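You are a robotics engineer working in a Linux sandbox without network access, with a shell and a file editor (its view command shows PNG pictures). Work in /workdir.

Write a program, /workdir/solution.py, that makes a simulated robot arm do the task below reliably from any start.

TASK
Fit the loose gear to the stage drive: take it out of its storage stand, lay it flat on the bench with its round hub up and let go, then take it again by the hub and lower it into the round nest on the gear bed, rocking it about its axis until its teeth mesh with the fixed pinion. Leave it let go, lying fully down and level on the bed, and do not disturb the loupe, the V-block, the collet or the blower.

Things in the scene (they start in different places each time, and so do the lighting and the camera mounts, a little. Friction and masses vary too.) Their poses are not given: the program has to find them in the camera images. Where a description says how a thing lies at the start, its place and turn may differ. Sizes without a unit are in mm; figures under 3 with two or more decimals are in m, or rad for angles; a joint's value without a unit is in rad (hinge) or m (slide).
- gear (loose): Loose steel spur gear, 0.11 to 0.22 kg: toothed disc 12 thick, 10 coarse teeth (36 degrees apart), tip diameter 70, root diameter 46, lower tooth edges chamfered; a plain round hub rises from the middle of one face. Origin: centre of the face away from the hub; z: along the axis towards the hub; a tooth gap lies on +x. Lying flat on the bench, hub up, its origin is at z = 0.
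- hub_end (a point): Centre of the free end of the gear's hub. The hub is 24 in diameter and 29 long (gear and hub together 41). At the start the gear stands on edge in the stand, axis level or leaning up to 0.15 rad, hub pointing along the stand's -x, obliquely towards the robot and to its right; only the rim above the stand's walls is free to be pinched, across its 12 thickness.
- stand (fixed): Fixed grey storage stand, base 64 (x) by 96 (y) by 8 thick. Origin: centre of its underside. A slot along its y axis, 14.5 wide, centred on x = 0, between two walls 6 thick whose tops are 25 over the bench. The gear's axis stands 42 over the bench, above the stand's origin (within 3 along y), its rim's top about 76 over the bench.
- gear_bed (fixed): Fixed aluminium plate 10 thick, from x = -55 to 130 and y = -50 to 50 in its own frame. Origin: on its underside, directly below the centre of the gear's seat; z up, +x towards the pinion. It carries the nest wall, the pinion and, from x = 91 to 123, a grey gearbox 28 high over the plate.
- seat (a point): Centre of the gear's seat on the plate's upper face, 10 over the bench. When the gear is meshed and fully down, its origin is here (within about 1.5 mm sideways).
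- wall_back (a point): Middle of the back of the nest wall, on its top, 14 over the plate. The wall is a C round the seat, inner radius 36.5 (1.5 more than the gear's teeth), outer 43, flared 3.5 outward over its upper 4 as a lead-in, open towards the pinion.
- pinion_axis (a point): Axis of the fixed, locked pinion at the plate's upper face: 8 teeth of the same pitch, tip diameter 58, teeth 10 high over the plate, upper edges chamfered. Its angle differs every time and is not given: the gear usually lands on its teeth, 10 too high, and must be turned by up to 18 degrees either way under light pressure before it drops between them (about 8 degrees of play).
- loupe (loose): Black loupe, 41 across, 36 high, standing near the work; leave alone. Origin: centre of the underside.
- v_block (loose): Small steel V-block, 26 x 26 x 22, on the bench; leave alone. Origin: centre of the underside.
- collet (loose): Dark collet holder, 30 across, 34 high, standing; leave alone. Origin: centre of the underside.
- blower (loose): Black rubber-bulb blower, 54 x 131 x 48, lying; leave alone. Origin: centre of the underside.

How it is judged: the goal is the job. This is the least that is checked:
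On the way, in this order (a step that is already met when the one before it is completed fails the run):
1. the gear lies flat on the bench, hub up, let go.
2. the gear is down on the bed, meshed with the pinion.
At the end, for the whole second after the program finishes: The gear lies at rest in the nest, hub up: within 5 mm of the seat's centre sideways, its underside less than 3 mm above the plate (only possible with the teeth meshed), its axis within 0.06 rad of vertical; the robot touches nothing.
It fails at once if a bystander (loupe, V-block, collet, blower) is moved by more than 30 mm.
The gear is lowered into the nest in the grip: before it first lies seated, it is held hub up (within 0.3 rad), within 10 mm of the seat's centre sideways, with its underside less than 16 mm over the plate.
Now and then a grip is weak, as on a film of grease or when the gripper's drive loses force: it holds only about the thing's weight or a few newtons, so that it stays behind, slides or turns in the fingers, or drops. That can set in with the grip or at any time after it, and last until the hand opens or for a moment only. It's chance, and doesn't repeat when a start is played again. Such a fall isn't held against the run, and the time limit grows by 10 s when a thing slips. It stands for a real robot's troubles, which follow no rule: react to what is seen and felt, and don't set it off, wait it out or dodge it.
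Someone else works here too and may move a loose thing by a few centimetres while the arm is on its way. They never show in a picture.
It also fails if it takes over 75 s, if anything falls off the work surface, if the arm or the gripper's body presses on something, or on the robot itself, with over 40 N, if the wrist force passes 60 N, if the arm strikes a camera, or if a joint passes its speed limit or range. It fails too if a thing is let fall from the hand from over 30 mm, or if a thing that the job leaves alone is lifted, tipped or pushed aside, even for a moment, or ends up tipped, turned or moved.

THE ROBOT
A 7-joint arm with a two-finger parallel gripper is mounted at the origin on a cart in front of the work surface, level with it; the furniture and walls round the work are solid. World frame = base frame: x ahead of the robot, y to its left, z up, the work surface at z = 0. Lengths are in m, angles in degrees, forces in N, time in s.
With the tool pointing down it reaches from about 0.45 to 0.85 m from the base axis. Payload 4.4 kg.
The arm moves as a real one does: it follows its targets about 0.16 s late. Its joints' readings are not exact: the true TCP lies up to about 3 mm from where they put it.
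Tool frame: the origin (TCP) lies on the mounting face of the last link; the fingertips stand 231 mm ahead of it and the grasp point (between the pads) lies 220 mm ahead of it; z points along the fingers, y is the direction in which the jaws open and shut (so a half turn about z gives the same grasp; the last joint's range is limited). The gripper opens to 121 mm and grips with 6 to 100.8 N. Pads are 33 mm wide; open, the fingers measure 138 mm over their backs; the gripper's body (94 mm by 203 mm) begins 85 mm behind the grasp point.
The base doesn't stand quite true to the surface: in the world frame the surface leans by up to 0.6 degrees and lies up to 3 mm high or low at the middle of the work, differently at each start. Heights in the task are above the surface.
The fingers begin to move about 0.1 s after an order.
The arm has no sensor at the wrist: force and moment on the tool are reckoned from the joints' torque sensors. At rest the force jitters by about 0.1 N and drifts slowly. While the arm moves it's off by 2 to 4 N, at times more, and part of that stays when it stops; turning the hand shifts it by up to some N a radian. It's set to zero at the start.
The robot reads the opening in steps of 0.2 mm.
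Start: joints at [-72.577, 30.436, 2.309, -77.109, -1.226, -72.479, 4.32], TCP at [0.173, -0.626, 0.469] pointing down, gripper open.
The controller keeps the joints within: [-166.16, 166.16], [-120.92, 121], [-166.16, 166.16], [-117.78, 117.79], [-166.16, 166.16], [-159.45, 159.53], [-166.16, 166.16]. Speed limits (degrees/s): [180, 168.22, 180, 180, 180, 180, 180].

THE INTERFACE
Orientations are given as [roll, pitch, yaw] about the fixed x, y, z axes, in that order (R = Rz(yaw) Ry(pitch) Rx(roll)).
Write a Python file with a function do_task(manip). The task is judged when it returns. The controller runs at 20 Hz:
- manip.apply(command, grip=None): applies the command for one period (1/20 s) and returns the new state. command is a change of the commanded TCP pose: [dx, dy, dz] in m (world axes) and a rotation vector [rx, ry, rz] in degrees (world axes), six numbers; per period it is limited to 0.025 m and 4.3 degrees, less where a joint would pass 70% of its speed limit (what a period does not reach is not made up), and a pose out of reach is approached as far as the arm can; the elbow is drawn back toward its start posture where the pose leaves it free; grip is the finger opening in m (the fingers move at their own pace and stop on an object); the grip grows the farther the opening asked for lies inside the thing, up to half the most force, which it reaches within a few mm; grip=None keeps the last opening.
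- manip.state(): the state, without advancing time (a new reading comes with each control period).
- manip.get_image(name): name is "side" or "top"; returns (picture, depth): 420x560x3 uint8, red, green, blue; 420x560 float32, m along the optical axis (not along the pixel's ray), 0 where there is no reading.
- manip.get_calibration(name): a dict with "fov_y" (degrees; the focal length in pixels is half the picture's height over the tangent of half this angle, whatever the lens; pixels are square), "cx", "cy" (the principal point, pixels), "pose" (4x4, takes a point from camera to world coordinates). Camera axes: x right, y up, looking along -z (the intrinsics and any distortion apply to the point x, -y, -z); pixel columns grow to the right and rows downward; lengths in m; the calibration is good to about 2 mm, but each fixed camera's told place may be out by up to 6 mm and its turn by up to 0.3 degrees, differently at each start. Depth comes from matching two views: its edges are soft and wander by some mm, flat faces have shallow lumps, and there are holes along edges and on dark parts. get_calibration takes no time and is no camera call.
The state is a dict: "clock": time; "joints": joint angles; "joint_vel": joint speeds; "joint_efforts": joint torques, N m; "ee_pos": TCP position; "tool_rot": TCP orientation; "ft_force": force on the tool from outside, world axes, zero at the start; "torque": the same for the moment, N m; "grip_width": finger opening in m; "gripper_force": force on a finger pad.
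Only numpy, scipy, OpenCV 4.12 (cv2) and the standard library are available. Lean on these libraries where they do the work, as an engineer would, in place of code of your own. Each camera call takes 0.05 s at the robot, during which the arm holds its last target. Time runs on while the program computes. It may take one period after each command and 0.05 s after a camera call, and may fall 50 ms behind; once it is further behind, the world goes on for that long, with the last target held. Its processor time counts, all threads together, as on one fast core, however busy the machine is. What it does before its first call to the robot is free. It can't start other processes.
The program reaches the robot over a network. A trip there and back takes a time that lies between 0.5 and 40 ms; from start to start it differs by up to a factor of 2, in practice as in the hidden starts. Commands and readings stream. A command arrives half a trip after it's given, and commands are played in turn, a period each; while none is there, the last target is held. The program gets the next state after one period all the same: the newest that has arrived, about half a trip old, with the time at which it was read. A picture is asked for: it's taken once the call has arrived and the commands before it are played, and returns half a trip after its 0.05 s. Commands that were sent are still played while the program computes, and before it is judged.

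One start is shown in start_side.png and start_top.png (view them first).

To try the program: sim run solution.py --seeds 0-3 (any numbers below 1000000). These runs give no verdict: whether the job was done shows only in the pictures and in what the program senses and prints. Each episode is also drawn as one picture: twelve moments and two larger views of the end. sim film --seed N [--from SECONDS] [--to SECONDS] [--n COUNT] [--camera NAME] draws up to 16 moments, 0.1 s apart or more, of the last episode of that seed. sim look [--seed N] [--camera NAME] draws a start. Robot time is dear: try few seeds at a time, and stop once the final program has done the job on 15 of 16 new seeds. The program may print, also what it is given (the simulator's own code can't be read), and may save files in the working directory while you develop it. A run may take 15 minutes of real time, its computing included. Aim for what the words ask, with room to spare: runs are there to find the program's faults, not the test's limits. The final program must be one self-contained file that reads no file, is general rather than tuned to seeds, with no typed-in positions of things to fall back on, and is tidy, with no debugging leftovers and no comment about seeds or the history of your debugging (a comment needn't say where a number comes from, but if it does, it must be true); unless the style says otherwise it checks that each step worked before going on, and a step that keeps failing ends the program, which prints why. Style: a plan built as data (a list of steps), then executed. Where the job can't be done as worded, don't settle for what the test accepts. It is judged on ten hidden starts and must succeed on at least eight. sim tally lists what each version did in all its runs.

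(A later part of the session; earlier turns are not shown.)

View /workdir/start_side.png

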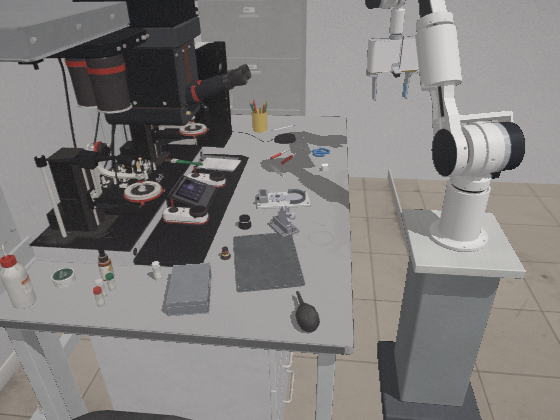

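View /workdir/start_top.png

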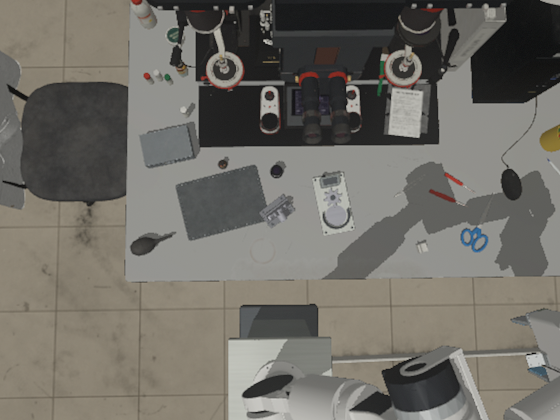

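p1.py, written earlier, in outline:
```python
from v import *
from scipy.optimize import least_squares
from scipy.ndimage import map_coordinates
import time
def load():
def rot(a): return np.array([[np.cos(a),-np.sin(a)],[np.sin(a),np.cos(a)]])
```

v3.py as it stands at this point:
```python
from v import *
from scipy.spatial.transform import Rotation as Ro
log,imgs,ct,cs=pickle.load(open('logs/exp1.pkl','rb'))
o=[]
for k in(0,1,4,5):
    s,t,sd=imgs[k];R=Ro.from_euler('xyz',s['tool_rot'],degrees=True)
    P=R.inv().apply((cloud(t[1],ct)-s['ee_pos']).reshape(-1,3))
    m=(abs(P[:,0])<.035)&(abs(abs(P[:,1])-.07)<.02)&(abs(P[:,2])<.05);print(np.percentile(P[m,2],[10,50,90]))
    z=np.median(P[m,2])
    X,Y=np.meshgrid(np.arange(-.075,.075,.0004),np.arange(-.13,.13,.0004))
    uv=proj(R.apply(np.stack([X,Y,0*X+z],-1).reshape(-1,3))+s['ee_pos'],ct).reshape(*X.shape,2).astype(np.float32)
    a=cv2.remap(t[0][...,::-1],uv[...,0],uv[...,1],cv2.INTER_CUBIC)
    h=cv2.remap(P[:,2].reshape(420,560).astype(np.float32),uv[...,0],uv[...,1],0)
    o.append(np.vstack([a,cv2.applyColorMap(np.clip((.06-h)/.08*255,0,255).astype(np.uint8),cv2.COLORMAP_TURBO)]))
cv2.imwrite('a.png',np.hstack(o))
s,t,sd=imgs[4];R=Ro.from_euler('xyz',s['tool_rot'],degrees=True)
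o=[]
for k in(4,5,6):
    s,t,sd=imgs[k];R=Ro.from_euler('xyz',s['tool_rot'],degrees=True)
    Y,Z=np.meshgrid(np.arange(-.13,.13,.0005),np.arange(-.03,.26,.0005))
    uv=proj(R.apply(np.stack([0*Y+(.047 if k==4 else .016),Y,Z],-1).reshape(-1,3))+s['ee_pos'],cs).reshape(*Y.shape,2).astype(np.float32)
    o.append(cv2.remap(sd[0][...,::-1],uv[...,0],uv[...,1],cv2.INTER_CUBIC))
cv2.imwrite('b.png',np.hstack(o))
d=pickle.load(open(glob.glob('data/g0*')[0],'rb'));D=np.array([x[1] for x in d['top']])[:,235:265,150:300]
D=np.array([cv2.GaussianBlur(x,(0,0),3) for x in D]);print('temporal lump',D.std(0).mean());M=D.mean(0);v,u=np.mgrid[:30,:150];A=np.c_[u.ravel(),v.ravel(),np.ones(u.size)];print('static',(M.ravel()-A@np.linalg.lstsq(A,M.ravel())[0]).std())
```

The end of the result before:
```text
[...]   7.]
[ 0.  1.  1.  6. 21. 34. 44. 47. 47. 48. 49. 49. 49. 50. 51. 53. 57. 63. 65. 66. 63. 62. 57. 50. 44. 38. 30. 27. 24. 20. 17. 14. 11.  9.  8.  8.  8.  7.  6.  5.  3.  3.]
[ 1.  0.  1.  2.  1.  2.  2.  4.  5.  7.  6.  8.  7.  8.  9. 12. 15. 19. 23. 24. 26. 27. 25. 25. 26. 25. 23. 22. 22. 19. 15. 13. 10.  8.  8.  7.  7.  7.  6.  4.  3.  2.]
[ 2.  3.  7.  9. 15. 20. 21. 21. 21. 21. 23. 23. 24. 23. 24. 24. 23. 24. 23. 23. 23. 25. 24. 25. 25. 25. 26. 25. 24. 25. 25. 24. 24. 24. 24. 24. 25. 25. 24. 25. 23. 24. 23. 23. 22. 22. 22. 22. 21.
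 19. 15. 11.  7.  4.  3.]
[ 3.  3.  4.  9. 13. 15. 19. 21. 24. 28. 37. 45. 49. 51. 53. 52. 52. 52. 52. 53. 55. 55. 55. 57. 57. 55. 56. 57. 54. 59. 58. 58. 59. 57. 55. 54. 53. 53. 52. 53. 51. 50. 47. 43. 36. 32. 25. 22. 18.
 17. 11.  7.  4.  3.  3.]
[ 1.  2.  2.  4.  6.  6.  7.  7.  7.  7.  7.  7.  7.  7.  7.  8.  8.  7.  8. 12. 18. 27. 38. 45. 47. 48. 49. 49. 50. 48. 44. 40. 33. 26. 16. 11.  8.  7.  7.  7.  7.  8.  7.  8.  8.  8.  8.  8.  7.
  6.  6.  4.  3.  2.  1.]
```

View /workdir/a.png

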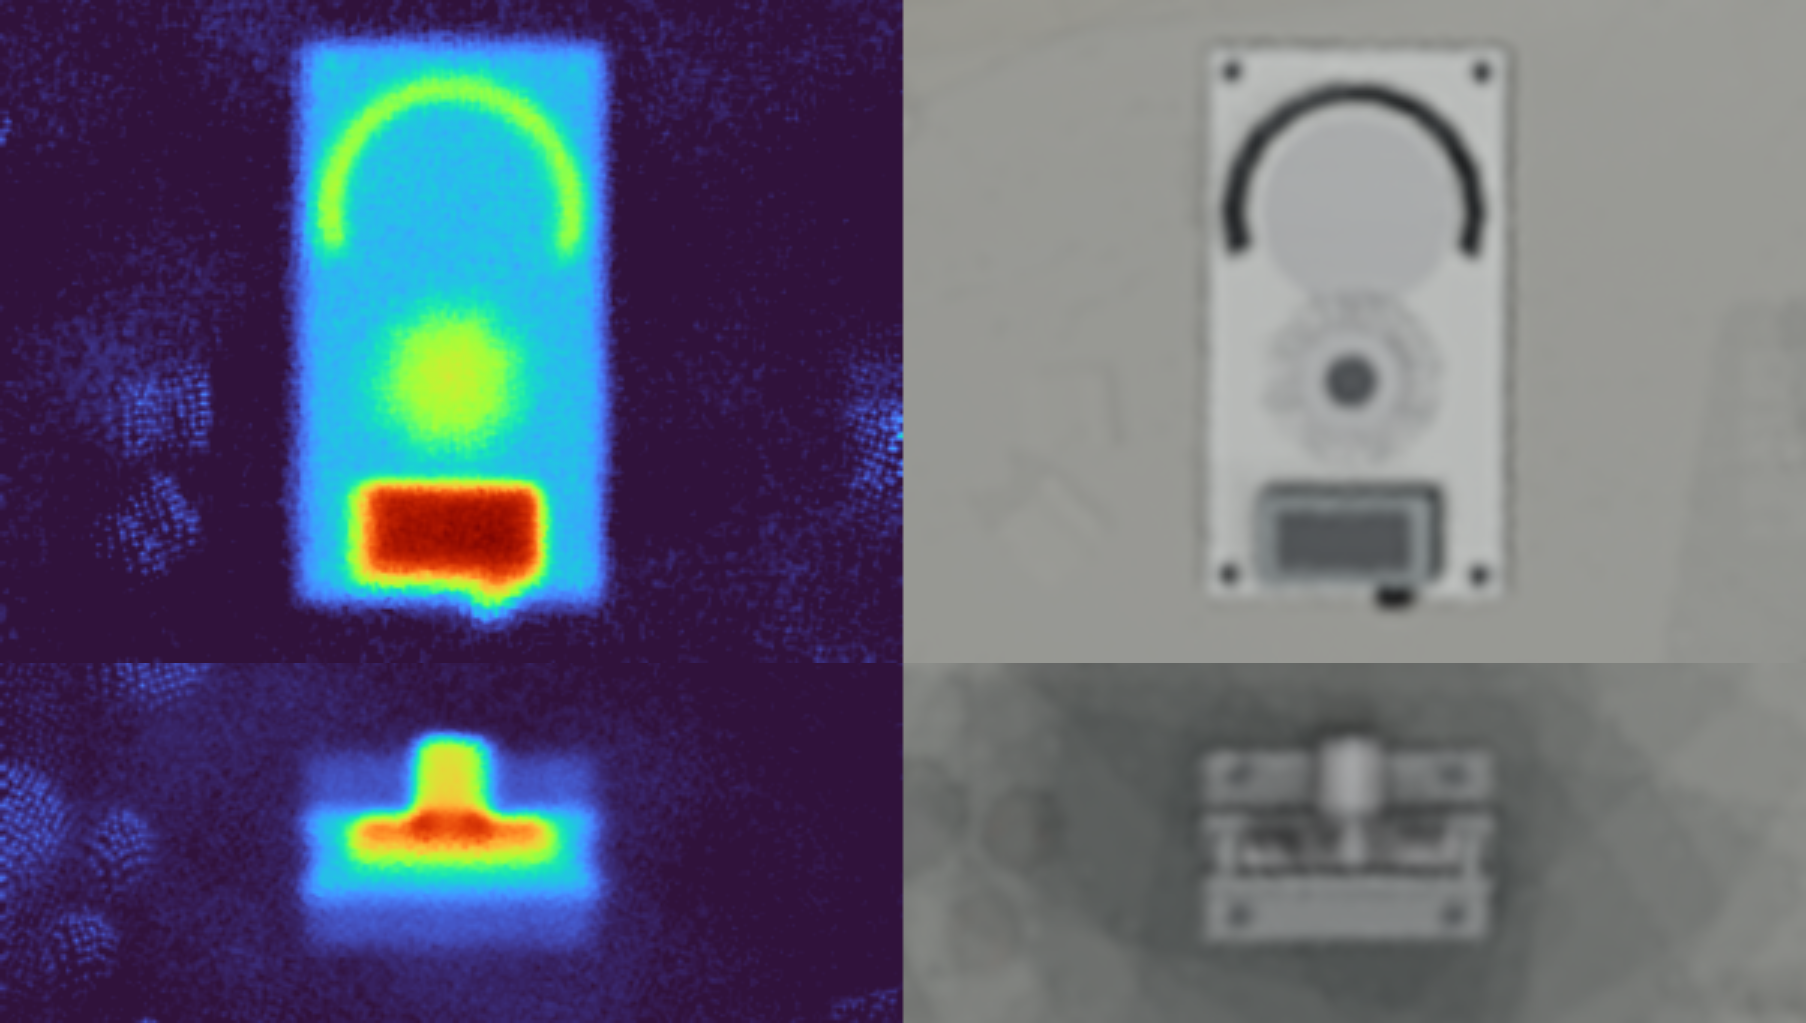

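```bash
cd /workdir; cat > solution.py <<'E'
"""Fit the loose gear to the stage drive.

The gear is pinched by its rim, lifted out of the stand, leant over on the bench and
lowered flat on the under finger. It is then taken by the hub and rocked into mesh.

The work is a list of steps (see make_plan). Every step checks its own result; when one
fails, the hand is cleared away, the gear is found again and a new list is made.

Lengths are in m and angles in rad. Things are kept in the top camera's idea of the
world, with heights over the bench; Scene.to_robot turns that into the arm's frame.
"""
from collections import Counter, namedtuple
from dataclasses import dataclass

import cv2
import numpy as np
from scipy import ndimage
from scipy.optimize import least_squares
from scipy.spatial import cKDTree
from scipy.spatial.transform import Rotation, Slerp

MM = 1e-3
DEG = np.pi / 180
UP = np.array([0.0, 0.0, 1.0])

# The robot.
PERIOD = 0.05
TIP = 231 * MM                     # fingertips ahead of the TCP
WRIST = 145 * MM                   # wrist joint behind the TCP
SHOULDER = np.array([0.0, 0.0, 0.287])
WRIST_REACH = (0.51, 0.85)         # shoulder to wrist
TRAVEL_RADIUS = 0.52               # inside the arm's reach, short of the bench's back
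LID_HALF = np.array([26.5, 97.0]) * MM    # grey lid on the gripper's back, in a white rim
LID_Z = 0.0                        # that lid, along the tool's axis

# The things.
TEETH, PINION_TEETH = 10, 8
TIP_R, ROOT_R, DISC = 35 * MM, 23 * MM, 12 * MM
HUB_R, GEAR_LENGTH = 12 * MM, 41 * MM
STAND_AXIS, STAND_TOP = 42 * MM, 25 * MM
PLATE, WALL_TOP, PINION_X = 10 * MM, 24 * MM, 55 * MM

# The method.
PINCH = 16 * MM                    # fingertips from the gear's axis in the rim pinch
LAY_TILT = 45 * DEG                # more would bring the gripper's body down to the bench
CARRY = 50 * MM                    # gear's lowest point in transit
HUB_GAP = 1 * MM                   # fingertips over the disc in the hub grip
MAX_FAILURES = 4                   # of any one step

# The height map covers the part of the bench that the arm works over.
CELL = 3 * MM
MAP_MIN = np.array([0.28, -0.56])
MAP_SHAPE = (160, 372)


class Failed(Exception):
    """A step did not have the effect it should have."""


# ----------------------------------------------------------------------------- geometry

def heading(angle):
    return np.array([np.cos(angle), np.sin(angle), 0.0])


def azimuth(v):
    return np.arctan2(v[1], v[0])


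def wrap(angle, period=2 * np.pi):
    return (angle + period / 2) % period - period / 2


def to_local(xy, origin, yaw):
    c, s = np.cos(yaw), np.sin(yaw)
    return (xy - origin) @ np.array([[c, -s], [s, c]])


def hand(jaw, lean=0.0):
    """Tool pointing down with its jaws along heading `jaw`, its back leant that way."""
    return Rotation.from_euler("xyz", [np.pi, 0, -np.pi / 2]) if jaw is None else (
        Rotation.from_euler("yz", [lean, jaw])
        * Rotation.from_euler("xyz", [np.pi, 0, -np.pi / 2]))


def wrist_of(tip, rot):
    return tip - (TIP + WRIST) * rot.apply(UP)


# ------------------------------------------------------------------------ height models

class Relief:
    """A thing's height over its own x-y plane, softened as the depth camera softens it."""

    HALF = 140
    X, Y = np.mgrid[-HALF:HALF + 1, -HALF:HALF + 1] * MM

    def __init__(self, *parts):
        sharp = np.max(parts, axis=0).astype(np.float32)
        self.height = cv2.GaussianBlur(sharp, (0, 0), 2.5)
        self.cover = cv2.GaussianBlur((sharp > 0).astype(np.float32), (0, 0), 2.5)

    @classmethod
    def box(cls, x0, x1, half_y, top):
        """Sizes in mm."""
        inside = (abs(cls.X / MM - (x0 + x1) / 2) < (x1 - x0) / 2 + 0.01)
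        return (inside & (abs(cls.Y / MM) < half_y + 0.01)) * top * MM

    @classmethod
    def gear(cls, tilt, origin):
        """The gear with its axis tipped from +z towards +x, its teeth taken as a ring."""
        turn = np.linspace(0, 2 * np.pi, 360, endpoint=False)
        rim = 0.5 * (TIP_R + ROOT_R) + 2 * MM
        outline = [(r, z) for r in np.arange(0, rim, 0.6 * MM) for z in (0, DISC)]
        outline += [(rim, z) for z in np.arange(0, DISC, 0.6 * MM)]
        outline += [(HUB_R, z) for z in np.arange(DISC, GEAR_LENGTH, 0.6 * MM)]
        outline += [(r, GEAR_LENGTH) for r in np.arange(0, HUB_R, 0.6 * MM)]
        r, z = np.array(outline).T[:, :, None]
        skin = np.stack([r * np.cos(turn), r * np.sin(turn), z + 0 * turn], -1)
        skin = Rotation.from_euler("y", tilt).apply(skin.reshape(-1, 3)) + origin
        top = np.zeros_like(cls.X)
        np.maximum.at(top, tuple(np.rint(skin[:, :2] / MM + cls.HALF).astype(int).T),
                      skin[:, 2])
        return top

    def sample(self, local, layer="height"):
        index = np.moveaxis(local / MM + self.HALF, -1, 0)
        return ndimage.map_coordinates(getattr(self, layer), index, order=1)

    def stamp(self, yaw, radius, layer="height"):
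        n = int(radius / CELL)
        cells = np.stack(np.mgrid[-n:n + 1, -n:n + 1], -1) * CELL
        return self.sample(to_local(cells, 0.0, yaw), layer)


def resting_origin(tilt):
    """Height of the origin of a gear, tipped by `tilt`, that touches the plane z = 0."""
    c, s = np.cos(tilt), np.sin(tilt)
    return max(TIP_R * s, TIP_R * s - DISC * c, HUB_R * s - GEAR_LENGTH * c)


def bed_relief():
    r = np.hypot(Relief.X, Relief.Y)
    wall = (r > 37.5 * MM) & (r < 43.5 * MM) & (Relief.X < 12 * MM)
    pinion = np.hypot(Relief.X - PINION_X, Relief.Y) < 23 * MM
    return Relief(Relief.box(-55, 130, 50, 10), Relief.box(91, 123, 30, 38),
                  wall * WALL_TOP, pinion * (PLATE + 10 * MM))


def stand_relief(lean=None):
    """The stand, with the gear in it leaning towards its hub unless lean is None."""
    parts = [Relief.box(-32, 32, 48, 8), Relief.box(-13, 13, 48, 25)]
    if lean is not None:
        origin = [DISC / 2 - 25 * MM * lean, 0, STAND_AXIS + DISC / 2 * lean]
        parts.append(Relief.gear(-np.pi / 2 - lean, origin))
    return Relief(*parts)


BED = bed_relief()
EMPTY_STAND = stand_relief()
FULL_STANDS = [stand_relief(lean) for lean in (0.0, 0.075, 0.15)]
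GEARS = {tilt: Relief(Relief.gear(tilt, [0, 0, resting_origin(tilt)]))
         for tilt in np.array([0, 12, 25, 40, 55, 70, 90, 108, 128, 150, 180]) * DEG}
GEAR_STAMP = 48 * MM
GEAR_STAMPS = [(tilt, yaw, relief.stamp(yaw, GEAR_STAMP),
                (relief.stamp(yaw, GEAR_STAMP, "cover") > 0.5).astype(np.float32))
               for tilt, relief in GEARS.items()
               for yaw in (np.arange(0, 360, 15) * DEG if np.sin(tilt) > 0.1 else [0.0])]


# --------------------------------------------------------------------------- perception

class Shot:
    """The mean of a few pictures from one camera, and its points in the world."""

    def __init__(self, manip, name, frames):
        cal = manip.get_calibration(name)
        pictures, depths = zip(*(manip.get_image(name) for _ in range(frames)))
        self.grey = np.mean([cv2.cvtColor(p, cv2.COLOR_RGB2GRAY) for p in pictures],
                            axis=0, dtype=np.float32)
        count = np.count_nonzero(depths, axis=0)
        depth = np.sum(depths, axis=0) / np.maximum(count, 1)
        self.valid = count > 0
        self.pose = np.asarray(cal["pose"])
        self.centre = np.array([cal["cx"], cal["cy"]])
        self.focal = depth.shape[0] / 2 / np.tan(cal["fov_y"] * DEG / 2)
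        v, u = np.indices(depth.shape)
        rays = np.dstack([(u - cal["cx"]) / self.focal, (cal["cy"] - v) / self.focal,
                          -np.ones(depth.shape)])
        self.cloud = (rays * depth[..., None]) @ self.pose[:3, :3].T + self.pose[:3, 3]
        self.points = self.cloud[self.valid]

    def sample(self, image, points):
        """The values of a picture-sized array where the world points are seen."""
        q = (points - self.pose[:3, 3]) @ self.pose[:3, :3]
        u = self.centre[0] - self.focal * q[..., 0] / q[..., 2]
        v = self.centre[1] + self.focal * q[..., 1] / q[..., 2]
        return ndimage.map_coordinates(image, [v, u], order=1, mode="nearest")


def cell_of(xy):
    return (xy - MAP_MIN) / CELL


def on_map(points):
    cells = cell_of(points[:, :2])
    return points[np.all((cells > 0) & (cells < np.subtract(MAP_SHAPE, 1)), axis=1)]


def lookup(grid, xy):
    return ndimage.map_coordinates(grid, np.moveaxis(cell_of(xy), -1, 0), order=1,
                                   mode="nearest")


def near(points, xy, radius):
    return points[np.hypot(*(points[:, :2] - xy).T) < radius]


def fit_bench(shot):
    """Coefficients (a, b, c) of the bench's plane z = a x + b y + c."""
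    points = on_map(shot.points)[::3]
    design = np.c_[points[:, :2], np.ones(len(points))]
    plane = np.zeros(3)
    for band in (25 * MM, 8 * MM, 4 * MM, 3 * MM):
        keep = abs(points[:, 2] - design @ plane) < band
        plane = np.linalg.lstsq(design[keep], points[keep, 2], rcond=None)[0]
    return plane


def over_bench(shot, plane):
    """The shot's low points, with their heights over the bench in place of z."""
    points = on_map(shot.points)
    points[:, 2] -= points[:, :2] @ plane[:2] + plane[2]
    return points[(points[:, 2] > -20 * MM) & (points[:, 2] < 110 * MM)]


def height_map(points):
    """Height per cell, and which cells were seen."""
    index = tuple(np.rint(cell_of(points[:, :2])).astype(int).T)
    total, count = np.zeros((2, *MAP_SHAPE), np.float32)
    np.add.at(total, index, points[:, 2])
    np.add.at(count, index, 1)
    seen = cv2.dilate(count, np.ones((3, 3))) > 0
    total, count = (cv2.GaussianBlur(a, (5, 5), 0.55) for a in (total, count))
    return total / np.maximum(count, 1e-9), seen


def search_fixture(heights, relief, radius, what):
    """Rough (x, y, yaw) of a fixture: the turn and place where its relief fits best."""
    n = int(radius / CELL)
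    padded = np.pad(heights, n)
    best = (np.inf,)
    for yaw in np.arange(0, 360, 10) * DEG:
        stamp = relief.stamp(yaw, radius)
        misfit = cv2.matchTemplate(padded, stamp, cv2.TM_SQDIFF) / np.sum(stamp ** 2)
        cell = np.unravel_index(misfit.argmin(), misfit.shape)
        best = min(best, (misfit[cell], *(MAP_MIN + np.multiply(cell, CELL)), yaw))
    if best[0] > 0.6:
        raise Failed(f"the {what} is not in the picture")
    return np.array(best[1:])


def refine_fixture(points, relief, guess, radius):
    """Least-squares (x, y, yaw) of a fixture, and the misfit."""
    points = near(points, guess[:2], radius)

    def misfit(p):
        return (points[:, 2] - p[3] - relief.sample(to_local(points[:, :2], p[:2], p[2]))) / MM

    fit = least_squares(misfit, [*guess, 0.0], loss="soft_l1", f_scale=3.0,
                        x_scale=[MM, MM, DEG, MM], xtol=1e-5, max_nfev=15)
    return fit.x[:3], fit.cost


def tooth_angle(points, centre, teeth, inner, outer):
    """Heading of one tooth of a gear that lies flat."""
    offset = points[:, :2] - centre
    r = np.hypot(*offset.T)
    ring = (r > inner) & (r < outer)
    turn = azimuth(offset[ring].T)
    design = np.c_[np.cos(teeth * turn), np.sin(teeth * turn), np.ones(len(turn)),
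                   r[ring], offset[ring]]
    return azimuth(np.linalg.lstsq(design, points[ring, 2], rcond=None)[0]) / teeth


@dataclass
class Gear:
    origin: np.ndarray             # x, y, height over the bench
    tilt: float                    # of its axis from straight up
    toward: float                  # heading that the axis is tipped towards
    tooth: float = 0.0             # heading of a tooth, if it lies hub up

    @property
    def axis(self):
        return np.sin(self.tilt) * heading(self.toward) + np.cos(self.tilt) * UP

    @property
    def hub_up(self):
        return self.tilt < 45 * DEG

    @property
    def flat_on_bench(self):
        return self.tilt < 7 * DEG and self.origin[2] < 5 * MM


class Scene:
    """What is known of the bench: the fixtures, the clutter and the gear."""

    def __init__(self, manip):
        self.manip = manip
        self.shift = np.zeros(3)   # from the top camera's world to the arm's
        self.felt = 0.0            # correction to the bench's height, found by touch
        top, side = Shot(manip, "top", 6), Shot(manip, "side", 3)
        self.plane, self.side_plane = fit_bench(top), fit_bench(side)
        points = over_bench(top, self.plane)
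        self.heights, self.seen = height_map(points)

        bed = search_fixture(self.heights, BED, 135 * MM, "gear bed")
        self.bed, _ = refine_fixture(points, BED, bed, 140 * MM)
        self.bed[:2] = self._centre_of_wall(top)
        self.seat = self.bed[:2]
        self.pinion_tooth = tooth_angle(
            points, self.seat + PINION_X * heading(self.bed[2])[:2], PINION_TEETH,
            18 * MM, 29 * MM)
        side_bed, _ = refine_fixture(over_bench(side, self.side_plane), BED, self.bed, 140 * MM)
        self.side_shift = self.seat - side_bed[:2]

        stand = search_fixture(self.heights, FULL_STANDS[1], 55 * MM, "stand with the gear")
        self.stand, _ = min((refine_fixture(points, relief, stand, 62 * MM)
                             for relief in FULL_STANDS), key=lambda fit: fit[1])
        self.gear = self.gear_in_stand()

        self.cells = np.stack(np.indices(MAP_SHAPE), -1) * CELL + MAP_MIN
        in_stand = to_local(self.cells, self.stand[:2], self.stand[2])
        in_bed = to_local(self.cells, self.seat, self.bed[2])
        at_stand = np.all(abs(in_stand) < [50 * MM, 56 * MM], axis=-1)
        self.background = np.where(at_stand, EMPTY_STAND.sample(in_stand), self.heights)
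        self.fixtures = at_stand | (BED.sample(in_bed, "cover") > 0.002)
        self.clutter = self.background
        high = np.vstack([top.points, side.points])
        self.overhead = cKDTree(high[(high[:, 2] > 0.15) & (high[:, 0] > 0.5)][::6])

    def _centre_of_wall(self, top):
        """The seat's centre from the dark wall, which the picture shows sharper than depth."""
        turns = self.bed[2] + np.linspace(85, 275, 60) * DEG
        out = np.c_[np.cos(turns), np.sin(turns)]
        radii = np.arange(31, 49, 0.25) * MM
        xy = self.bed[:2] + out[:, None] * radii[:, None]
        height = np.full(xy.shape[:2], self.bench_z(self.bed[:2]) + WALL_TOP - 5 * MM)
        grey = top.sample(top.grey, np.dstack([xy, height]))
        darkest, lightest = grey.min(1, keepdims=True), grey.max(1, keepdims=True)
        weight = np.maximum(0.6 * darkest + 0.4 * lightest - grey, 1e-6)
        middle = weight @ radii / weight.sum(1)
        circle = np.linalg.lstsq(np.c_[out, np.ones(len(out))], middle, rcond=None)[0]
        return self.bed[:2] + circle[:2]

    def gear_in_stand(self):
        origin = np.r_[self.stand[:2], STAND_AXIS] + DISC / 2 * heading(self.stand[2])
        return Gear(origin, np.pi / 2, wrap(self.stand[2] + np.pi))

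    def bench_z(self, xy):
        return xy @ self.plane[:2] + self.plane[2]

    def to_robot(self, point):
        return point + self.shift + (self.bench_z(point[:2]) + self.felt) * UP

    def to_bench(self, position):
        point = position - self.shift
        return point - (self.bench_z(point[:2]) + self.felt) * UP

    def sight_hand(self, tcp, rot):
        """Tie the top camera to the arm by the outline of the lid on the gripper's back."""
        top = Shot(self.manip, "top", 2)
        local = rot.inv().apply(top.points[top.points[:, 2] > tcp[2] - 0.03] - tcp)
        on_lid = np.all(abs(local - LID_Z * UP) < [*(LID_HALF - 8 * MM), 20 * MM], axis=1)
        if on_lid.sum() < 60:
            raise Failed("the top camera does not see the gripper")
        depth = np.median(local[on_lid, 2])
        hidden = cv2.dilate((top.valid & (top.cloud[..., 2] > tcp[2] + 30 * MM))
                            .astype(np.float32), np.ones((3, 3)))
        brightness = np.log(top.grey + 1)
        slides = np.arange(-20, 20.1, 0.25) * MM
        found = np.zeros(2)
        for axis in (0, 1, 0):     # long edges, ends, long edges again
            across, along = np.eye(3)[axis], np.eye(3)[1 - axis]
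            span = np.arange(10 * MM - LID_HALF[1 - axis], LID_HALF[1 - axis] - 10 * MM, 2 * MM)
            score = np.zeros(len(slides))
            for sign in (-1, 1):
                edge = ((slides + sign * LID_HALF[axis])[:, None, None] * across
                        + (span + found[1 - axis])[:, None] * along + depth * UP)
                edge = edge @ rot.as_matrix().T + tcp
                step = rot.apply(sign * 1.5 * MM * across)
                rise = top.sample(brightness, edge + step) - top.sample(brightness, edge - step)
                score += np.sum(np.clip(rise, -0.15, 0.15) * (top.sample(hidden, edge) == 0), 1)
            score = ndimage.gaussian_filter1d(score, 2)
            if score.max() < 0.4:
                raise Failed("the gripper's outline is not clear in the picture")
            found[axis] = slides[score.argmax()]
        shift = -rot.apply([*found, depth - LID_Z])
        if self.felt:
            shift[2] = self.shift[2]
        self.shift = shift

    def find_gear(self):
        """Find the gear, however it lies, as what best explains the changes on the bench."""
        points = over_bench(Shot(self.manip, "top", 5), self.plane)
        heights, seen = height_map(points)
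        added = (heights - cv2.dilate(self.background, np.ones((3, 3)))) * seen * self.seen
        labels, count = ndimage.label(added > 7 * MM)
        bulk = ndimage.sum(added, labels, range(1, count + 1)) * CELL ** 2
        best = (0.0,)
        for label in np.argsort(-bulk)[:3] + 1:
            if bulk[label - 1] > 5e-6:
                cell = np.rint(ndimage.center_of_mass(labels == label)).astype(int)
                best = max(best, self._match_gear(heights, cell))
        if best[0] <= 0:
            raise Failed("the gear is not to be seen")
        _, x, y, raised, tilt, toward = best
        gear = Gear(np.array([x, y, raised + resting_origin(tilt)]), tilt, toward)
        if gear.hub_up:
            gear = self._refine_hub_up(points, gear)
        elif abs(tilt - np.pi / 2) < 25 * DEG and np.hypot(*([x, y] - self.stand[:2])) < 15 * MM:
            gear = self.gear_in_stand()
        self.gear = gear
        at_gear = np.linalg.norm(self.cells - gear.origin[:2], axis=-1) < 50 * MM
        self.clutter = np.where(seen & ~at_gear, heights, self.background)

    def _match_gear(self, heights, cell):
        """Best (gain, x, y, height of its support, tilt, heading) about a cell of the map."""
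        roam = 9
        n = int(GEAR_STAMP / CELL) + roam
        now, before = (np.pad(a, n)[cell[0]:cell[0] + 2 * n + 1, cell[1]:cell[1] + 2 * n + 1]
                       .astype(np.float32) for a in (heights, self.background))
        best = (0.0,)
        for tilt, yaw, stamp, mask in GEAR_STAMPS:
            def total(image, weight=mask):
                return cv2.matchTemplate(image, weight, cv2.TM_CCORR)
            shape, area = stamp * mask, mask.sum()
            excess = total(now) - shape.sum()
            raised = np.clip(excess / area, -3 * MM, 30 * MM)
            gain = (total((now - before) ** 2 - now ** 2) + 2 * total(now, shape)
                    - np.sum(shape ** 2) + raised * (2 * excess - raised * area))
            at = np.unravel_index(gain.argmax(), gain.shape)
            best = max(best, (gain[at], *(MAP_MIN + (cell + at - roam) * CELL),
                              raised[at], tilt, yaw))
        return best

    def _refine_hub_up(self, points, gear):
        flat = GEARS[0.0]
        hub = (gear.origin + 25 * MM * gear.axis)[:2]
        points = near(points, hub, 44 * MM)
        below = lookup(self.background, points[:, :2])

        def misfit(p):
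            local = points[:, :2] - p[:2]
            cover = flat.sample(local, "cover")
            model = flat.sample(local) + cover * (p[2] - local @ p[3:]) + (1 - cover) * below
            return (points[:, 2] - model) / MM

        p = least_squares(misfit, [*hub, gear.origin[2], *gear.axis[:2]], loss="soft_l1",
                          f_scale=3.0, x_scale=[MM, MM, MM, 0.03, 0.03], max_nfev=15).x
        tooth = tooth_angle(points, p[:2], TEETH, ROOT_R + 2 * MM, TIP_R)
        return Gear(p[:3], np.arctan(np.hypot(*p[3:])), azimuth(p[3:]), tooth)

    def hub_miss(self):
        """How far from its last known place the side camera sees the hub."""
        side = Shot(self.manip, "side", 2)
        points = over_bench(side, self.side_plane)
        view = heading(azimuth(side.pose[:2, 3] - self.gear.origin[:2]))[:2]
        expected = self.gear.origin[:2] - self.side_shift + 0.5 * HUB_R * view
        points = near(points, expected, 28 * MM)
        points = points[abs(points[:, 2] - self.gear.origin[2] - 34 * MM) < 10 * MM]
        if len(points) < 10:
            return np.inf
        return np.linalg.norm(np.median(points[:, :2], axis=0) - expected)

    def is_seated(self):
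        gear = self.gear
        return (np.linalg.norm(gear.origin[:2] - self.seat) < 5 * MM
                and gear.origin[2] < PLATE + 4 * MM and gear.tilt < 6 * DEG)

    def free_spot(self, jaw=None):
        """Where to put the gear down and, given the jaws' heading, which way to lean."""
        def distance(blocked):
            return ndimage.distance_transform_edt(~blocked) * CELL

        things = cv2.blur(self.clutter, (3, 3)) > 7 * MM
        to_any, to_edge = distance(things), distance(~self.seen)
        to_loose = distance(things & ~self.fixtures)
        to_tall = np.minimum(distance(self.clutter > 30 * MM), to_loose - 30 * MM)
        spots = self.cells[::3, ::3].reshape(-1, 2)
        spots = spots[abs(np.hypot(*spots.T) - 0.55) < 0.05]
        room = np.min([lookup(to_any, spots) - TIP_R, lookup(to_edge, spots) - 70 * MM,
                       lookup(to_loose, spots) - TIP_R - 40 * MM,
                       self.headroom(np.c_[spots, np.full(len(spots), 0.43)]) - 0.12], axis=0)
        spots, room = spots[room > 10 * MM], room[room > 10 * MM]
        if not len(spots):
            raise Failed("there is no free place on the bench")
        detour = 0.08 * np.linalg.norm(spots - self.gear.origin[:2], axis=1)
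        if jaw is None:
            return spots[np.argmax(np.minimum(room, 50 * MM) - detour)], None
        best = (-np.inf,)
        for lean in np.arange(-90, 121, 10) * DEG:
            back = heading(lean)[:2]
            wrist = wrist_of(np.c_[spots, np.full(len(spots), 45 * MM)], hand(lean, LAY_TILT))
            reach = np.linalg.norm(wrist - SHOULDER, axis=1)
            margin = np.min(
                [room, reach - WRIST_REACH[0], WRIST_REACH[1] - reach,
                 self.headroom(wrist + 60 * MM * UP) - 0.13]
                + [lookup(to_any, spots + s * MM * back) - 25 * MM for s in (40, 65)]
                + [lookup(to_tall, spots + s * MM * back) - 40 * MM for s in (110, 140, 170)],
                axis=0)
            score = np.minimum(margin, 50 * MM) - detour - 12 * MM * abs(wrap(lean - jaw))
            score[margin < 5 * MM] = -np.inf
            best = max(best, (score.max(), *spots[score.argmax()], lean))
        if best[0] == -np.inf:
            raise Failed("there is no room to lean the hand over")
        return np.array(best[1:3]), best[3]

    def headroom(self, wrist):
        """Distance from the wrist to the tall furniture."""
        return np.minimum(self.overhead.query(wrist, distance_upper_bound=0.2)[0], 0.2)


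# ------------------------------------------------------------------------------- motion

class Arm:
    """Moves the fingertips' midpoint, and watches the grip and the force on the way."""

    def __init__(self, manip):
        self.manip = manip
        self.state = manip.state()
        self.tip, self.rot = self.measured()
        self.holding = None        # width of what is in the fingers

    def measured(self):
        rot = Rotation.from_euler("xyz", self.state["tool_rot"], degrees=True)
        return self.state["ee_pos"] + TIP * rot.apply(UP), rot

    @property
    def force(self):
        return np.asarray(self.state["ft_force"])

    def tick(self, tip=None, rot=None, grip=None):
        tip = self.tip if tip is None else tip
        rot = self.rot if rot is None else rot
        step = tip - self.tip - TIP * (rot.apply(UP) - self.rot.apply(UP))
        turn = (rot * self.rot.inv()).as_rotvec(degrees=True)
        self.state = self.manip.apply(np.r_[step, turn], grip)
        self.tip, self.rot = np.array(tip), rot
        if self.holding and self.state["grip_width"] < self.holding - 1.2 * MM \
                and self.state["gripper_force"] < 0.5:
            self.holding = None
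            raise Failed("the gear has slipped out of the fingers")

    def wait(self, seconds, grip=None):
        for _ in range(round(seconds / PERIOD)):
            self.tick(grip=grip)

    def move(self, *waypoints, speed=0.3, grip=None, settle=True):
        """Go through (tip, rot) waypoints, rounding the corners."""
        tips, rots = zip((self.tip, self.rot), *waypoints)
        tips, rots = np.array(tips), Rotation.concatenate(rots)
        tcps = tips - TIP * rots.apply(UP)
        spans = np.max([np.linalg.norm(np.diff(tips, axis=0), axis=1) / speed,
                        np.linalg.norm(np.diff(tcps, axis=0), axis=1) / 0.35,
                        (rots[1:] * rots[:-1].inv()).magnitude() / (60 * DEG)], axis=0)
        knots = np.r_[0, np.cumsum(np.maximum(spans, PERIOD))]
        window = np.hanning(9)[1:-1] / np.hanning(9).sum()
        times = np.pad(np.linspace(0, knots[-1], int(knots[-1] / PERIOD) + 2),
                       (len(window) - 2, len(window) - 1), "edge")
        path = np.array([np.convolve(np.interp(times, knots, c), window, "valid")
                         for c in tips.T]).T
        turns = Slerp(knots, rots)(np.clip(np.convolve(times, window, "valid"), 0, knots[-1]))
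        start = self.force
        for tip, rot in zip(path, turns):
            self.tick(tip, rot, grip)
            if np.linalg.norm(self.force - start) > 30:
                self.back_off()
                raise Failed("the hand has met something on its way")
        if settle:
            self.wait(0.3)
            tip, rot = self.measured()
            if np.linalg.norm(tip - self.tip) > 4 * MM or (rot * self.rot.inv()).magnitude() > DEG:
                self.tip, self.rot = tip, rot
                raise Failed("the arm cannot reach the pose")

    def nudge(self, offset, **options):
        self.move((self.tip + offset, self.rot), **options)

    def back_off(self):
        """Give up what the command is ahead of the arm."""
        self.holding, holding = None, self.holding
        self.tick(*self.measured())
        self.wait(0.3)
        self.tip, self.rot = self.measured()
        self.holding = holding

    def touch_down(self, expected, beyond=10 * MM):
        """Lower until something is felt; returns the fingertips' height then."""
        sag = self.measured()[0][2] - self.tip[2]
        rest = self.force[2]
        while self.force[2] - rest < 4:
            if self.tip[2] < expected - beyond:
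                raise Failed("nothing is felt where the hand should touch down")
            rest += 0.1 * (self.force[2] - rest)
            speed = 12 * MM if self.tip[2] > expected + 4 * MM else 5 * MM
            self.tick(self.tip - speed * PERIOD * UP)
        height = self.measured()[0][2]
        self.tick(np.r_[self.tip[:2], height - np.clip(sag, -0.6 * MM, 0.6 * MM)])
        return height

    def grasp(self, width, squeeze):
        """Close on something `width` across, giving way to any push back from it."""
        rest = self.force
        openings = np.arange(self.state["grip_width"], width - squeeze, -60 * MM * PERIOD)
        for opening in [*openings, *[width - squeeze] * 10]:
            self.tick(self.tip + give_way(self.force - rest), grip=opening)
        found, force = self.state["grip_width"], self.state["gripper_force"]
        if abs(found - width) > 2.5 * MM or force < 5:
            raise Failed(f"bad grip: {found / MM:.1f} mm wide at {force:.0f} N")
        self.holding = found

    def release(self, opening):
        self.holding = None
        self.wait(0.45, grip=opening)


def give_way(force, ignore=3.0):
    """One period's yielding to a force, beyond what the force estimate drifts by."""
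    size = np.linalg.norm(force)
    return force / max(size, 1e-9) * np.clip((size - ignore) * 0.015, 0, 0.4) * MM


# -------------------------------------------------------------------------------- steps

class Job:
    """The steps, and what they hand on to each other."""

    def __init__(self, manip):
        self.arm = Arm(manip)
        self.scene = Scene(manip)
        self.laid_flat = False
        self.jaw = 0.0             # heading of the jaws
        self.tooth = 0.0           # heading of a tooth of the held gear, from the jaws'

    def travel(self, point, rot, **options):
        """Go to a point, swinging round the base at a safe radius if it is far."""
        goal, start = self.scene.to_robot(point), self.arm.tip
        if self.scene.headroom(wrist_of(goal, rot)) < 0.08:
            raise Failed("the wrist would come too close to the furniture")
        swing = azimuth(goal) - azimuth(start)
        turn = Slerp([0, 1], Rotation.concatenate([self.arm.rot, rot]))
        shares = np.linspace(0, 1, int(abs(swing) / (20 * DEG)) + 2)[1:-1]
        via = [(TRAVEL_RADIUS * heading(azimuth(start) + s * swing)
                + ((1 - s) * start[2] + s * goal[2]) * UP, turn(s)) for s in shares]
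        self.arm.move(*via, (goal, rot), **options)

    def hover(self, point, rot, **options):
        """Go to a point, then take out the error between the camera and the arm."""
        self.travel(point, rot, **options)
        self.scene.sight_hand(self.arm.state["ee_pos"], self.arm.measured()[1])

    def rise_to(self, height, **options):
        lift = height - self.scene.to_bench(self.arm.tip)[2]
        if lift > 0:
            self.arm.nudge(lift * UP, settle=False, **options)

    def stand_aside(self):
        """Lift the empty hand and swing it out of the cameras' way."""
        self.rise_to(100 * MM)
        here = azimuth(self.arm.tip)
        aside = here - 28 * DEG if here > -45 * DEG else here + 40 * DEG
        self.jaw = aside
        self.travel(TRAVEL_RADIUS * heading(aside) + 130 * MM * UP, hand(aside), speed=0.35)

    def find_gear(self):
        self.scene.find_gear()
        self.laid_flat |= self.scene.gear.flat_on_bench

    def pinch_rim(self):
        gear = self.scene.gear
        self.jaw = wrap(gear.toward + np.pi)
        tip = gear.origin + DISC / 2 * gear.axis + PINCH * UP
        self.hover(tip + 45 * MM * UP, hand(self.jaw), grip=50 * MM, speed=0.35)
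        goal = self.scene.to_robot(tip)
        self.arm.move((goal + 30 * MM * UP, self.arm.rot), (goal + 4 * MM * UP, self.arm.rot),
                      (goal, self.arm.rot), speed=0.05)
        self.arm.grasp(DISC, 2 * MM)

    def lift_out(self):
        self.arm.nudge(20 * MM * UP, speed=0.04, settle=False)
        self.rise_to(CARRY + TIP_R + PINCH - 10 * MM, speed=0.1)

    def lean_on_bench(self):
        spot, self.jaw = self.scene.free_spot(self.jaw)
        foot = (TIP_R + PINCH) * np.cos(LAY_TILT) + DISC / 2 * np.sin(LAY_TILT)
        self.travel(np.r_[spot, foot + CARRY], hand(self.jaw, LAY_TILT), speed=0.2, settle=False)
        goal = self.scene.to_robot(np.r_[spot, foot])
        self.arm.move((goal + 16 * MM * UP, self.arm.rot), speed=0.08)
        self.arm.touch_down(goal[2])

    def lower_flat(self):
        """Let the gear down on the under finger, the upper one clear of the hub."""
        arm, back = self.arm, heading(self.jaw)
        normal = np.sin(LAY_TILT) * UP - np.cos(LAY_TILT) * back
        arm.holding = None
        for opening in np.linspace(DISC, 44 * MM, 11)[1:]:
            arm.tick(arm.tip + MM * normal, grip=opening)
        for opening in np.linspace(44 * MM, 98 * MM, 15)[1:]:
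            arm.tick(grip=opening)
        arm.wait(0.2)
        arm.nudge(22 * MM * back, speed=0.05, settle=False)
        arm.nudge(25 * MM * back + 30 * MM * UP, speed=0.15, settle=False)

    def check_flat(self):
        self.find_gear()
        if not self.scene.gear.flat_on_bench:
            raise Failed("the gear does not lie flat on the bench")

    def take_hub(self):
        scene, arm, gear = self.scene, self.arm, self.scene.gear
        self.jaw = azimuth(gear.origin)
        if gear.tilt > 7 * DEG:    # closing along the slope stands the hub upright
            self.jaw += wrap(gear.toward - self.jaw, np.pi)
        self.tooth = gear.tooth - self.jaw
        above = gear.origin + (GEAR_LENGTH + 18 * MM) * UP
        self.hover(above, hand(self.jaw), grip=50 * MM)
        if scene.hub_miss() > 10 * MM:
            raise Failed("the gear is no longer where it was seen")
        disc = scene.to_robot(gear.origin + (DISC + 30 * MM * np.tan(gear.tilt)) * UP)
        arm.move((scene.to_robot(above - 8 * MM * UP), arm.rot),
                 (disc + 7 * MM * UP, arm.rot), speed=0.06)
        touched = arm.touch_down(disc[2])
        if gear.flat_on_bench:
            scene.felt += touched - scene.to_robot(np.r_[gear.origin[:2], DISC])[2]
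        arm.tick(np.r_[arm.tip[:2], touched + HUB_GAP])
        arm.wait(0.2)
        arm.grasp(2 * HUB_R, 2 * MM)
        self.rise_to(CARRY + DISC, speed=0.1)

    def set_down(self):
        spot, _ = self.scene.free_spot()
        self.travel(np.r_[spot, CARRY + DISC], self.arm.rot, speed=0.2)
        self.let_go(self.scene.to_robot(np.r_[spot, DISC + HUB_GAP])[2])

    def let_go(self, expected):
        self.arm.touch_down(expected)
        self.arm.release(50 * MM)

    def carry_to_nest(self):
        """Bring the gear over the seat with a tooth gap facing a tooth of the pinion."""
        scene = self.scene
        off_line = wrap(scene.pinion_tooth - scene.bed[2] - np.pi, 2 * np.pi / PINION_TEETH)
        tooth = scene.bed[2] - off_line * PINION_TEETH / TEETH + np.pi / TEETH
        self.jaw += azimuth(scene.seat) - azimuth(self.arm.tip)
        self.jaw += wrap(tooth - self.tooth - self.jaw, 2 * np.pi / TEETH)
        self.hover(np.r_[scene.seat, CARRY + DISC], hand(self.jaw), speed=0.2)
        self.arm.move((scene.to_robot(np.r_[scene.seat, CARRY + DISC - 4 * MM]), self.arm.rot),
                      speed=0.05, settle=False)

    def rock_into_mesh(self):
        """Lower under light pressure, rocking ever wider for as long as the gear is held up."""
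        arm = self.arm
        seated = self.scene.to_robot(np.r_[self.scene.seat, PLATE + DISC + HUB_GAP])[2]
        mouth = seated + WALL_TOP - PLATE
        arm.wait(0.2)
        sag = arm.measured()[0][2] - arm.tip[2]
        rest, start = arm.force, arm.rot
        centre, angle, way, swing = 0.0, 0.0, 1, 2 * DEG
        pressed = 0
        for _ in range(round(22 / PERIOD)):
            force = arm.force - rest
            tip, rot = arm.measured()
            step = give_way(force * [1, 1, 0])
            if force[2] < 3:
                if pressed > 4 and swing > 2 * DEG:
                    centre, swing = (rot * start.inv()).as_rotvec()[2] + way * 2 * DEG, 2 * DEG
                pressed = 0
                rest = rest + 0.05 * force
                step[2] = -(12 * MM if tip[2] > mouth + 4 * MM else 4.5 * MM) * PERIOD
            else:
                if not pressed:
                    step[2] = max(0.0, tip[2] - sag - 0.3 * MM - arm.tip[2])
                elif pressed > 3:
                    step[2] = np.clip(force[2] - 7, -4, 20) * 0.008 * MM
                pressed += 1
                if pressed > 5 and tip[2] < seated + 4.5 * MM:
                    return
            if tip[2] < seated - 6 * MM:
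                raise Failed("nothing is felt where the seat should be")
            if tip[2] < mouth + 2 * MM or pressed:
                angle += way * 15 * DEG * PERIOD
                if way * (angle - centre) > swing:
                    way = -way
                    if pressed > 4:
                        swing += 4 * DEG
                    if swing > 27 * DEG:
                        break
            arm.tick(arm.tip + step, Rotation.from_rotvec(angle * UP) * start)
        raise Failed("the teeth do not mesh")

    def open_hand(self):
        self.arm.release(40 * MM)

    def check_seated(self):
        self.find_gear()
        if not self.scene.is_seated():
            raise Failed("the gear does not lie fully down in the nest")

    def free_hand(self):
        """Put down whatever is still held, and open."""
        arm = self.arm
        if arm.holding:
            bench = self.scene.to_robot(self.scene.to_bench(arm.tip) * [1, 1, 0])[2]
            arm.nudge(2 * MM * UP)
            arm.touch_down(bench + DISC + PLATE)
        arm.release(max(50 * MM, arm.state["grip_width"]))


# --------------------------------------------------------------------------------- plan

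Step = namedtuple("Step", "name action")

LOOK_FLAT = [Step("stand aside", Job.stand_aside),
             Step("check that the gear lies flat", Job.check_flat)]
LAY_BY_RIM = [Step("pinch the rim", Job.pinch_rim),
              Step("lift the gear out", Job.lift_out),
              Step("lean it on the bench", Job.lean_on_bench),
              Step("lower it flat and let go", Job.lower_flat)] + LOOK_FLAT
LAY_BY_HUB = [Step("take the hub", Job.take_hub),
              Step("set it down on the bench", Job.set_down)] + LOOK_FLAT
FIT = [Step("take the hub", Job.take_hub),
       Step("carry it to the nest", Job.carry_to_nest),
       Step("rock it into mesh", Job.rock_into_mesh),
       Step("let go", Job.open_hand),
       Step("stand aside", Job.stand_aside),
       Step("check that the gear is seated", Job.check_seated)]
RECOVER = [Step("free the hand", Job.free_hand),
           Step("stand aside", Job.stand_aside),
           Step("find the gear", Job.find_gear)]


def make_plan(job):
    """The steps that are left, given how the gear lies."""
    gear = job.scene.gear
    if job.laid_flat and job.scene.is_seated():
        return []
    if not gear.hub_up:
        return LAY_BY_RIM + FIT
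    if job.laid_flat and gear.tilt < 18 * DEG:
        return FIT
    return LAY_BY_HUB + FIT


def do_task(manip):
    try:
        job = Job(manip)
    except Failed as why:
        print(f"Stopped before moving: {why}")
        return
    failures = Counter()
    plan = make_plan(job)
    while plan:
        step, *plan = plan
        try:
            step.action(job)
        except Failed as why:
            failures[step.name] += 1
            print(f"{job.arm.state['clock']:.1f} s, '{step.name}' failed: {why}")
            if failures[step.name] >= MAX_FAILURES:
                print(f"Stopped: '{step.name}' keeps failing.")
                return
            plan = RECOVER
        else:
            plan = plan or make_plan(job)
    print(f"{job.arm.state['clock']:.1f} s: the gear is seated and meshed.")
E
python3 - <<'E'
s=open('/workdir/solution.py').read()
a=s.index('    return Rotation.from_euler("xyz", [np.pi, 0, -np.pi / 2]) if jaw');b=s.index('def wrist_of')
s=s[:a]+'''    down = Rotation.from_euler("xz", [np.pi, -np.pi / 2])
    return Rotation.from_euler("yz", [lean, jaw]) * down


'''+s[b:]
open('/workdir/solution.py','w').write(s)
E
cat > off.py <<'E'
import time;t=time.process_time()
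from solution import *
print('import',time.process_time()-t)
import p1,pickle
np.set_printoptions(linewidth=200,suppress=True,precision=3)
class M:
    def __init__(s,d):s.d=d;s.k=0
    def get_calibration(s,n):return s.d[n+'_cal']
    def get_image(s,n):s.k+=1;return s.d[n][s.k%len(s.d[n])]
for d in p1.load():
    t=time.process_time();sc=Scene(M(d));t1=time.process_time()
    pts=over_bench(Shot(M(d),'top',6),sc.plane)
    b,_=refine_fixture(pts,BED,sc.bed,.14)
    fits=[refine_fixture(pts,r,sc.stand,.062) for r in FULL_STANDS]
    t2=time.process_time();sp=sc.free_spot(sc.stand[2]);t3=time.process_time()
    print('%.2f %.2f'%(t1-t,t3-t2),'rgb-depth',(sc.bed[:2]-b[:2])*1e3,'side',sc.side_shift*1e3,'stand',sc.stand[:2],round(sc.stand[2]/DEG),[int(f[1]) for f in fits],'spot',sp[0],round(sp[1]/DEG),'pin',round(wrap(sc.pinion_tooth-sc.bed[2],45*DEG)/DEG,1))
    t=time.process_time();sc.find_gear();print('   ',time.process_time()-t,sc.gear)
log,imgs,ct,cs=pickle.load(open('logs/exp1.pkl','rb'))
for k in(0,1,4,5,6):
    s,t,sd=imgs[k];sc.manip=M(dict(top=[t],top_cal=ct));t=time.process_time()
    sc.sight_hand(s['ee_pos'],Rotation.from_euler('xyz',s['tool_rot'],degrees=True));print(sc.shift*1e3,time.process_time()-t)
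E
OMP_NUM_THREADS=1 OPENBLAS_NUM_THREADS=1 python3 off.py
```

```text
import 0.481771744
0.30 0.03 rgb-depth [-1.098 -0.228] side [-5.473 11.41 ] stand [0.537 0.105] 25 [7548, 5884, 5746] spot [0.442 0.25 ] -30 pin -6.5
    0.22854566799999998 Gear(origin=array([0.543, 0.107, 0.042]), tilt=1.5707963267948966, toward=np.float64(-2.711215753888254), tooth=0.0)
0.24 0.04 rgb-depth [-1.058 -2.087] side [-5.874 -2.69 ] stand [0.573 0.222] 71 [7310, 5602, 5146] spot [0.496 0.07 ] 70 pin 14.9
    0.2332749999999999 Gear(origin=array([0.574, 0.228, 0.042]), tilt=1.5707963267948966, toward=np.float64(-1.8954604019117767), tooth=0.0)
0.22 0.04 rgb-depth [ 0.633 -0.342] side [2.891 1.365] stand [0.607 0.263] 60 [8473, 7339, 6925] spot [0.514 0.088] 70 pin 18.8
    0.23108189899999987 Gear(origin=array([0.61 , 0.268, 0.042]), tilt=1.5707963267948966, toward=np.float64(-2.091556912933175), tooth=0.0)
0.24 0.04 rgb-depth [ 2.045 -0.053] side [-0.395 -0.803] stand [0.593 0.19 ] 46 [7689, 6357, 6028] spot [0.514 0.043] 80 pin -15.6
    0.24036245500000009 Gear(origin=array([0.597, 0.195, 0.042]), tilt=1.5707963267948966, toward=np.float64(-2.330242807530489), tooth=0.0)
0.23 0.04 rgb-depth [ 0.055 -0.348] side [-10.101   8.463] stand [0.617 0.159] 28 [9156, 7799, 7696] spot [0.496 0.079] 80 pin 10.1
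    0.241669656 Gear(origin=array([0.622, 0.162, 0.042]), tilt=1.5707963267948966, toward=np.float64(-2.6547250213706857), tooth=0.0)
0.24 0.04 rgb-depth [ 1.023 -1.141] side [ 0.432 -1.205] stand [0.496 0.208] 47 [8684, 7684, 7963] spot [0.505 0.007] 70 pin -6.0
    0.2521629959999996 Gear(origin=array([0.501, 0.212, 0.042]), tilt=1.5707963267948966, toward=np.float64(-2.312673402558975), tooth=0.0)
0.25 0.04 rgb-depth [ 1.263 -0.136] side [-3.987  2.619] stand [0.567 0.173] 50 [7461, 5803, 5705] spot [0.505 0.016] 80 pin 9.7
    0.2473698209999995 Gear(origin=array([0.571, 0.178, 0.042]), tilt=1.5707963267948966, toward=np.float64(-2.2603796954154234), tooth=0.0)
0.26 0.03 rgb-depth [0.49 0.18] side [-0.606  0.556] stand [0.565 0.133] 71 [7591, 5859, 5668] spot [ 0.505 -0.011] 90 pin 3.5
    0.24849218199999967 Gear(origin=array([0.567, 0.139, 0.042]), tilt=1.5707963267948966, toward=np.float64(-1.9048581688255002), tooth=0.0)
0.26 0.03 rgb-depth [ 1.453 -0.256] side [-2.861  3.025] stand [0.557 0.147] 14 [7674, 6065, 5373] spot [ 0.505 -0.02 ] 50 pin 15.9
    0.2501335520000003 Gear(origin=array([0.563, 0.148, 0.042]), tilt=1.5707963267948966, toward=np.float64(-2.888827152823591), tooth=0.0)
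0.26 0.03 rgb-depth [-0.026 -1.207] side [0.204 3.08 ] stand [0.493 0.23 ] 27 [7486, 5989, 5959] spot [0.514 0.043] 80 pin -14.1
    0.24735950800000062 Gear(origin=array([0.499, 0.233, 0.042]), tilt=1.5707963267948966, toward=np.float64(-2.672767905109982), tooth=0.0)
0.25 0.03 rgb-depth [ 1.031 -0.774] side [-23.751   8.624] stand [0.548 0.234] 29 [8246, 6797, 6528] spot [0.514 0.043] 80 pin -17.1
    0.2461015910000004 Gear(origin=array([0.553, 0.237, 0.042]), tilt=1.5707963267948966, toward=np.float64(-2.6371044863433895), tooth=0.0)
0.25 0.03 rgb-depth [-0.643 -0.005] side [-1.843 -0.841] stand [0.529 0.234] 15 [7897, 6292, 5735] spot [0.496 0.07 ] 20 pin 19.0
    0.23934462400000012 Gear(origin=array([0.534, 0.236, 0.042]), tilt=1.5707963267948966, toward=np.float64(-2.880925053947907), tooth=0.0)
[ 1.607 -6.704  3.43 ] 0.023141447000000426
[ 2.867 -7.707  2.6  ] 0.022568859999999802
[ 2.505 -7.75   2.809] 0.022344396000000266
[ 2.498 -8.252  2.86 ] 0.02301116599999986
[ 2.751 -7.752  2.677] 0.02319692799999995
```

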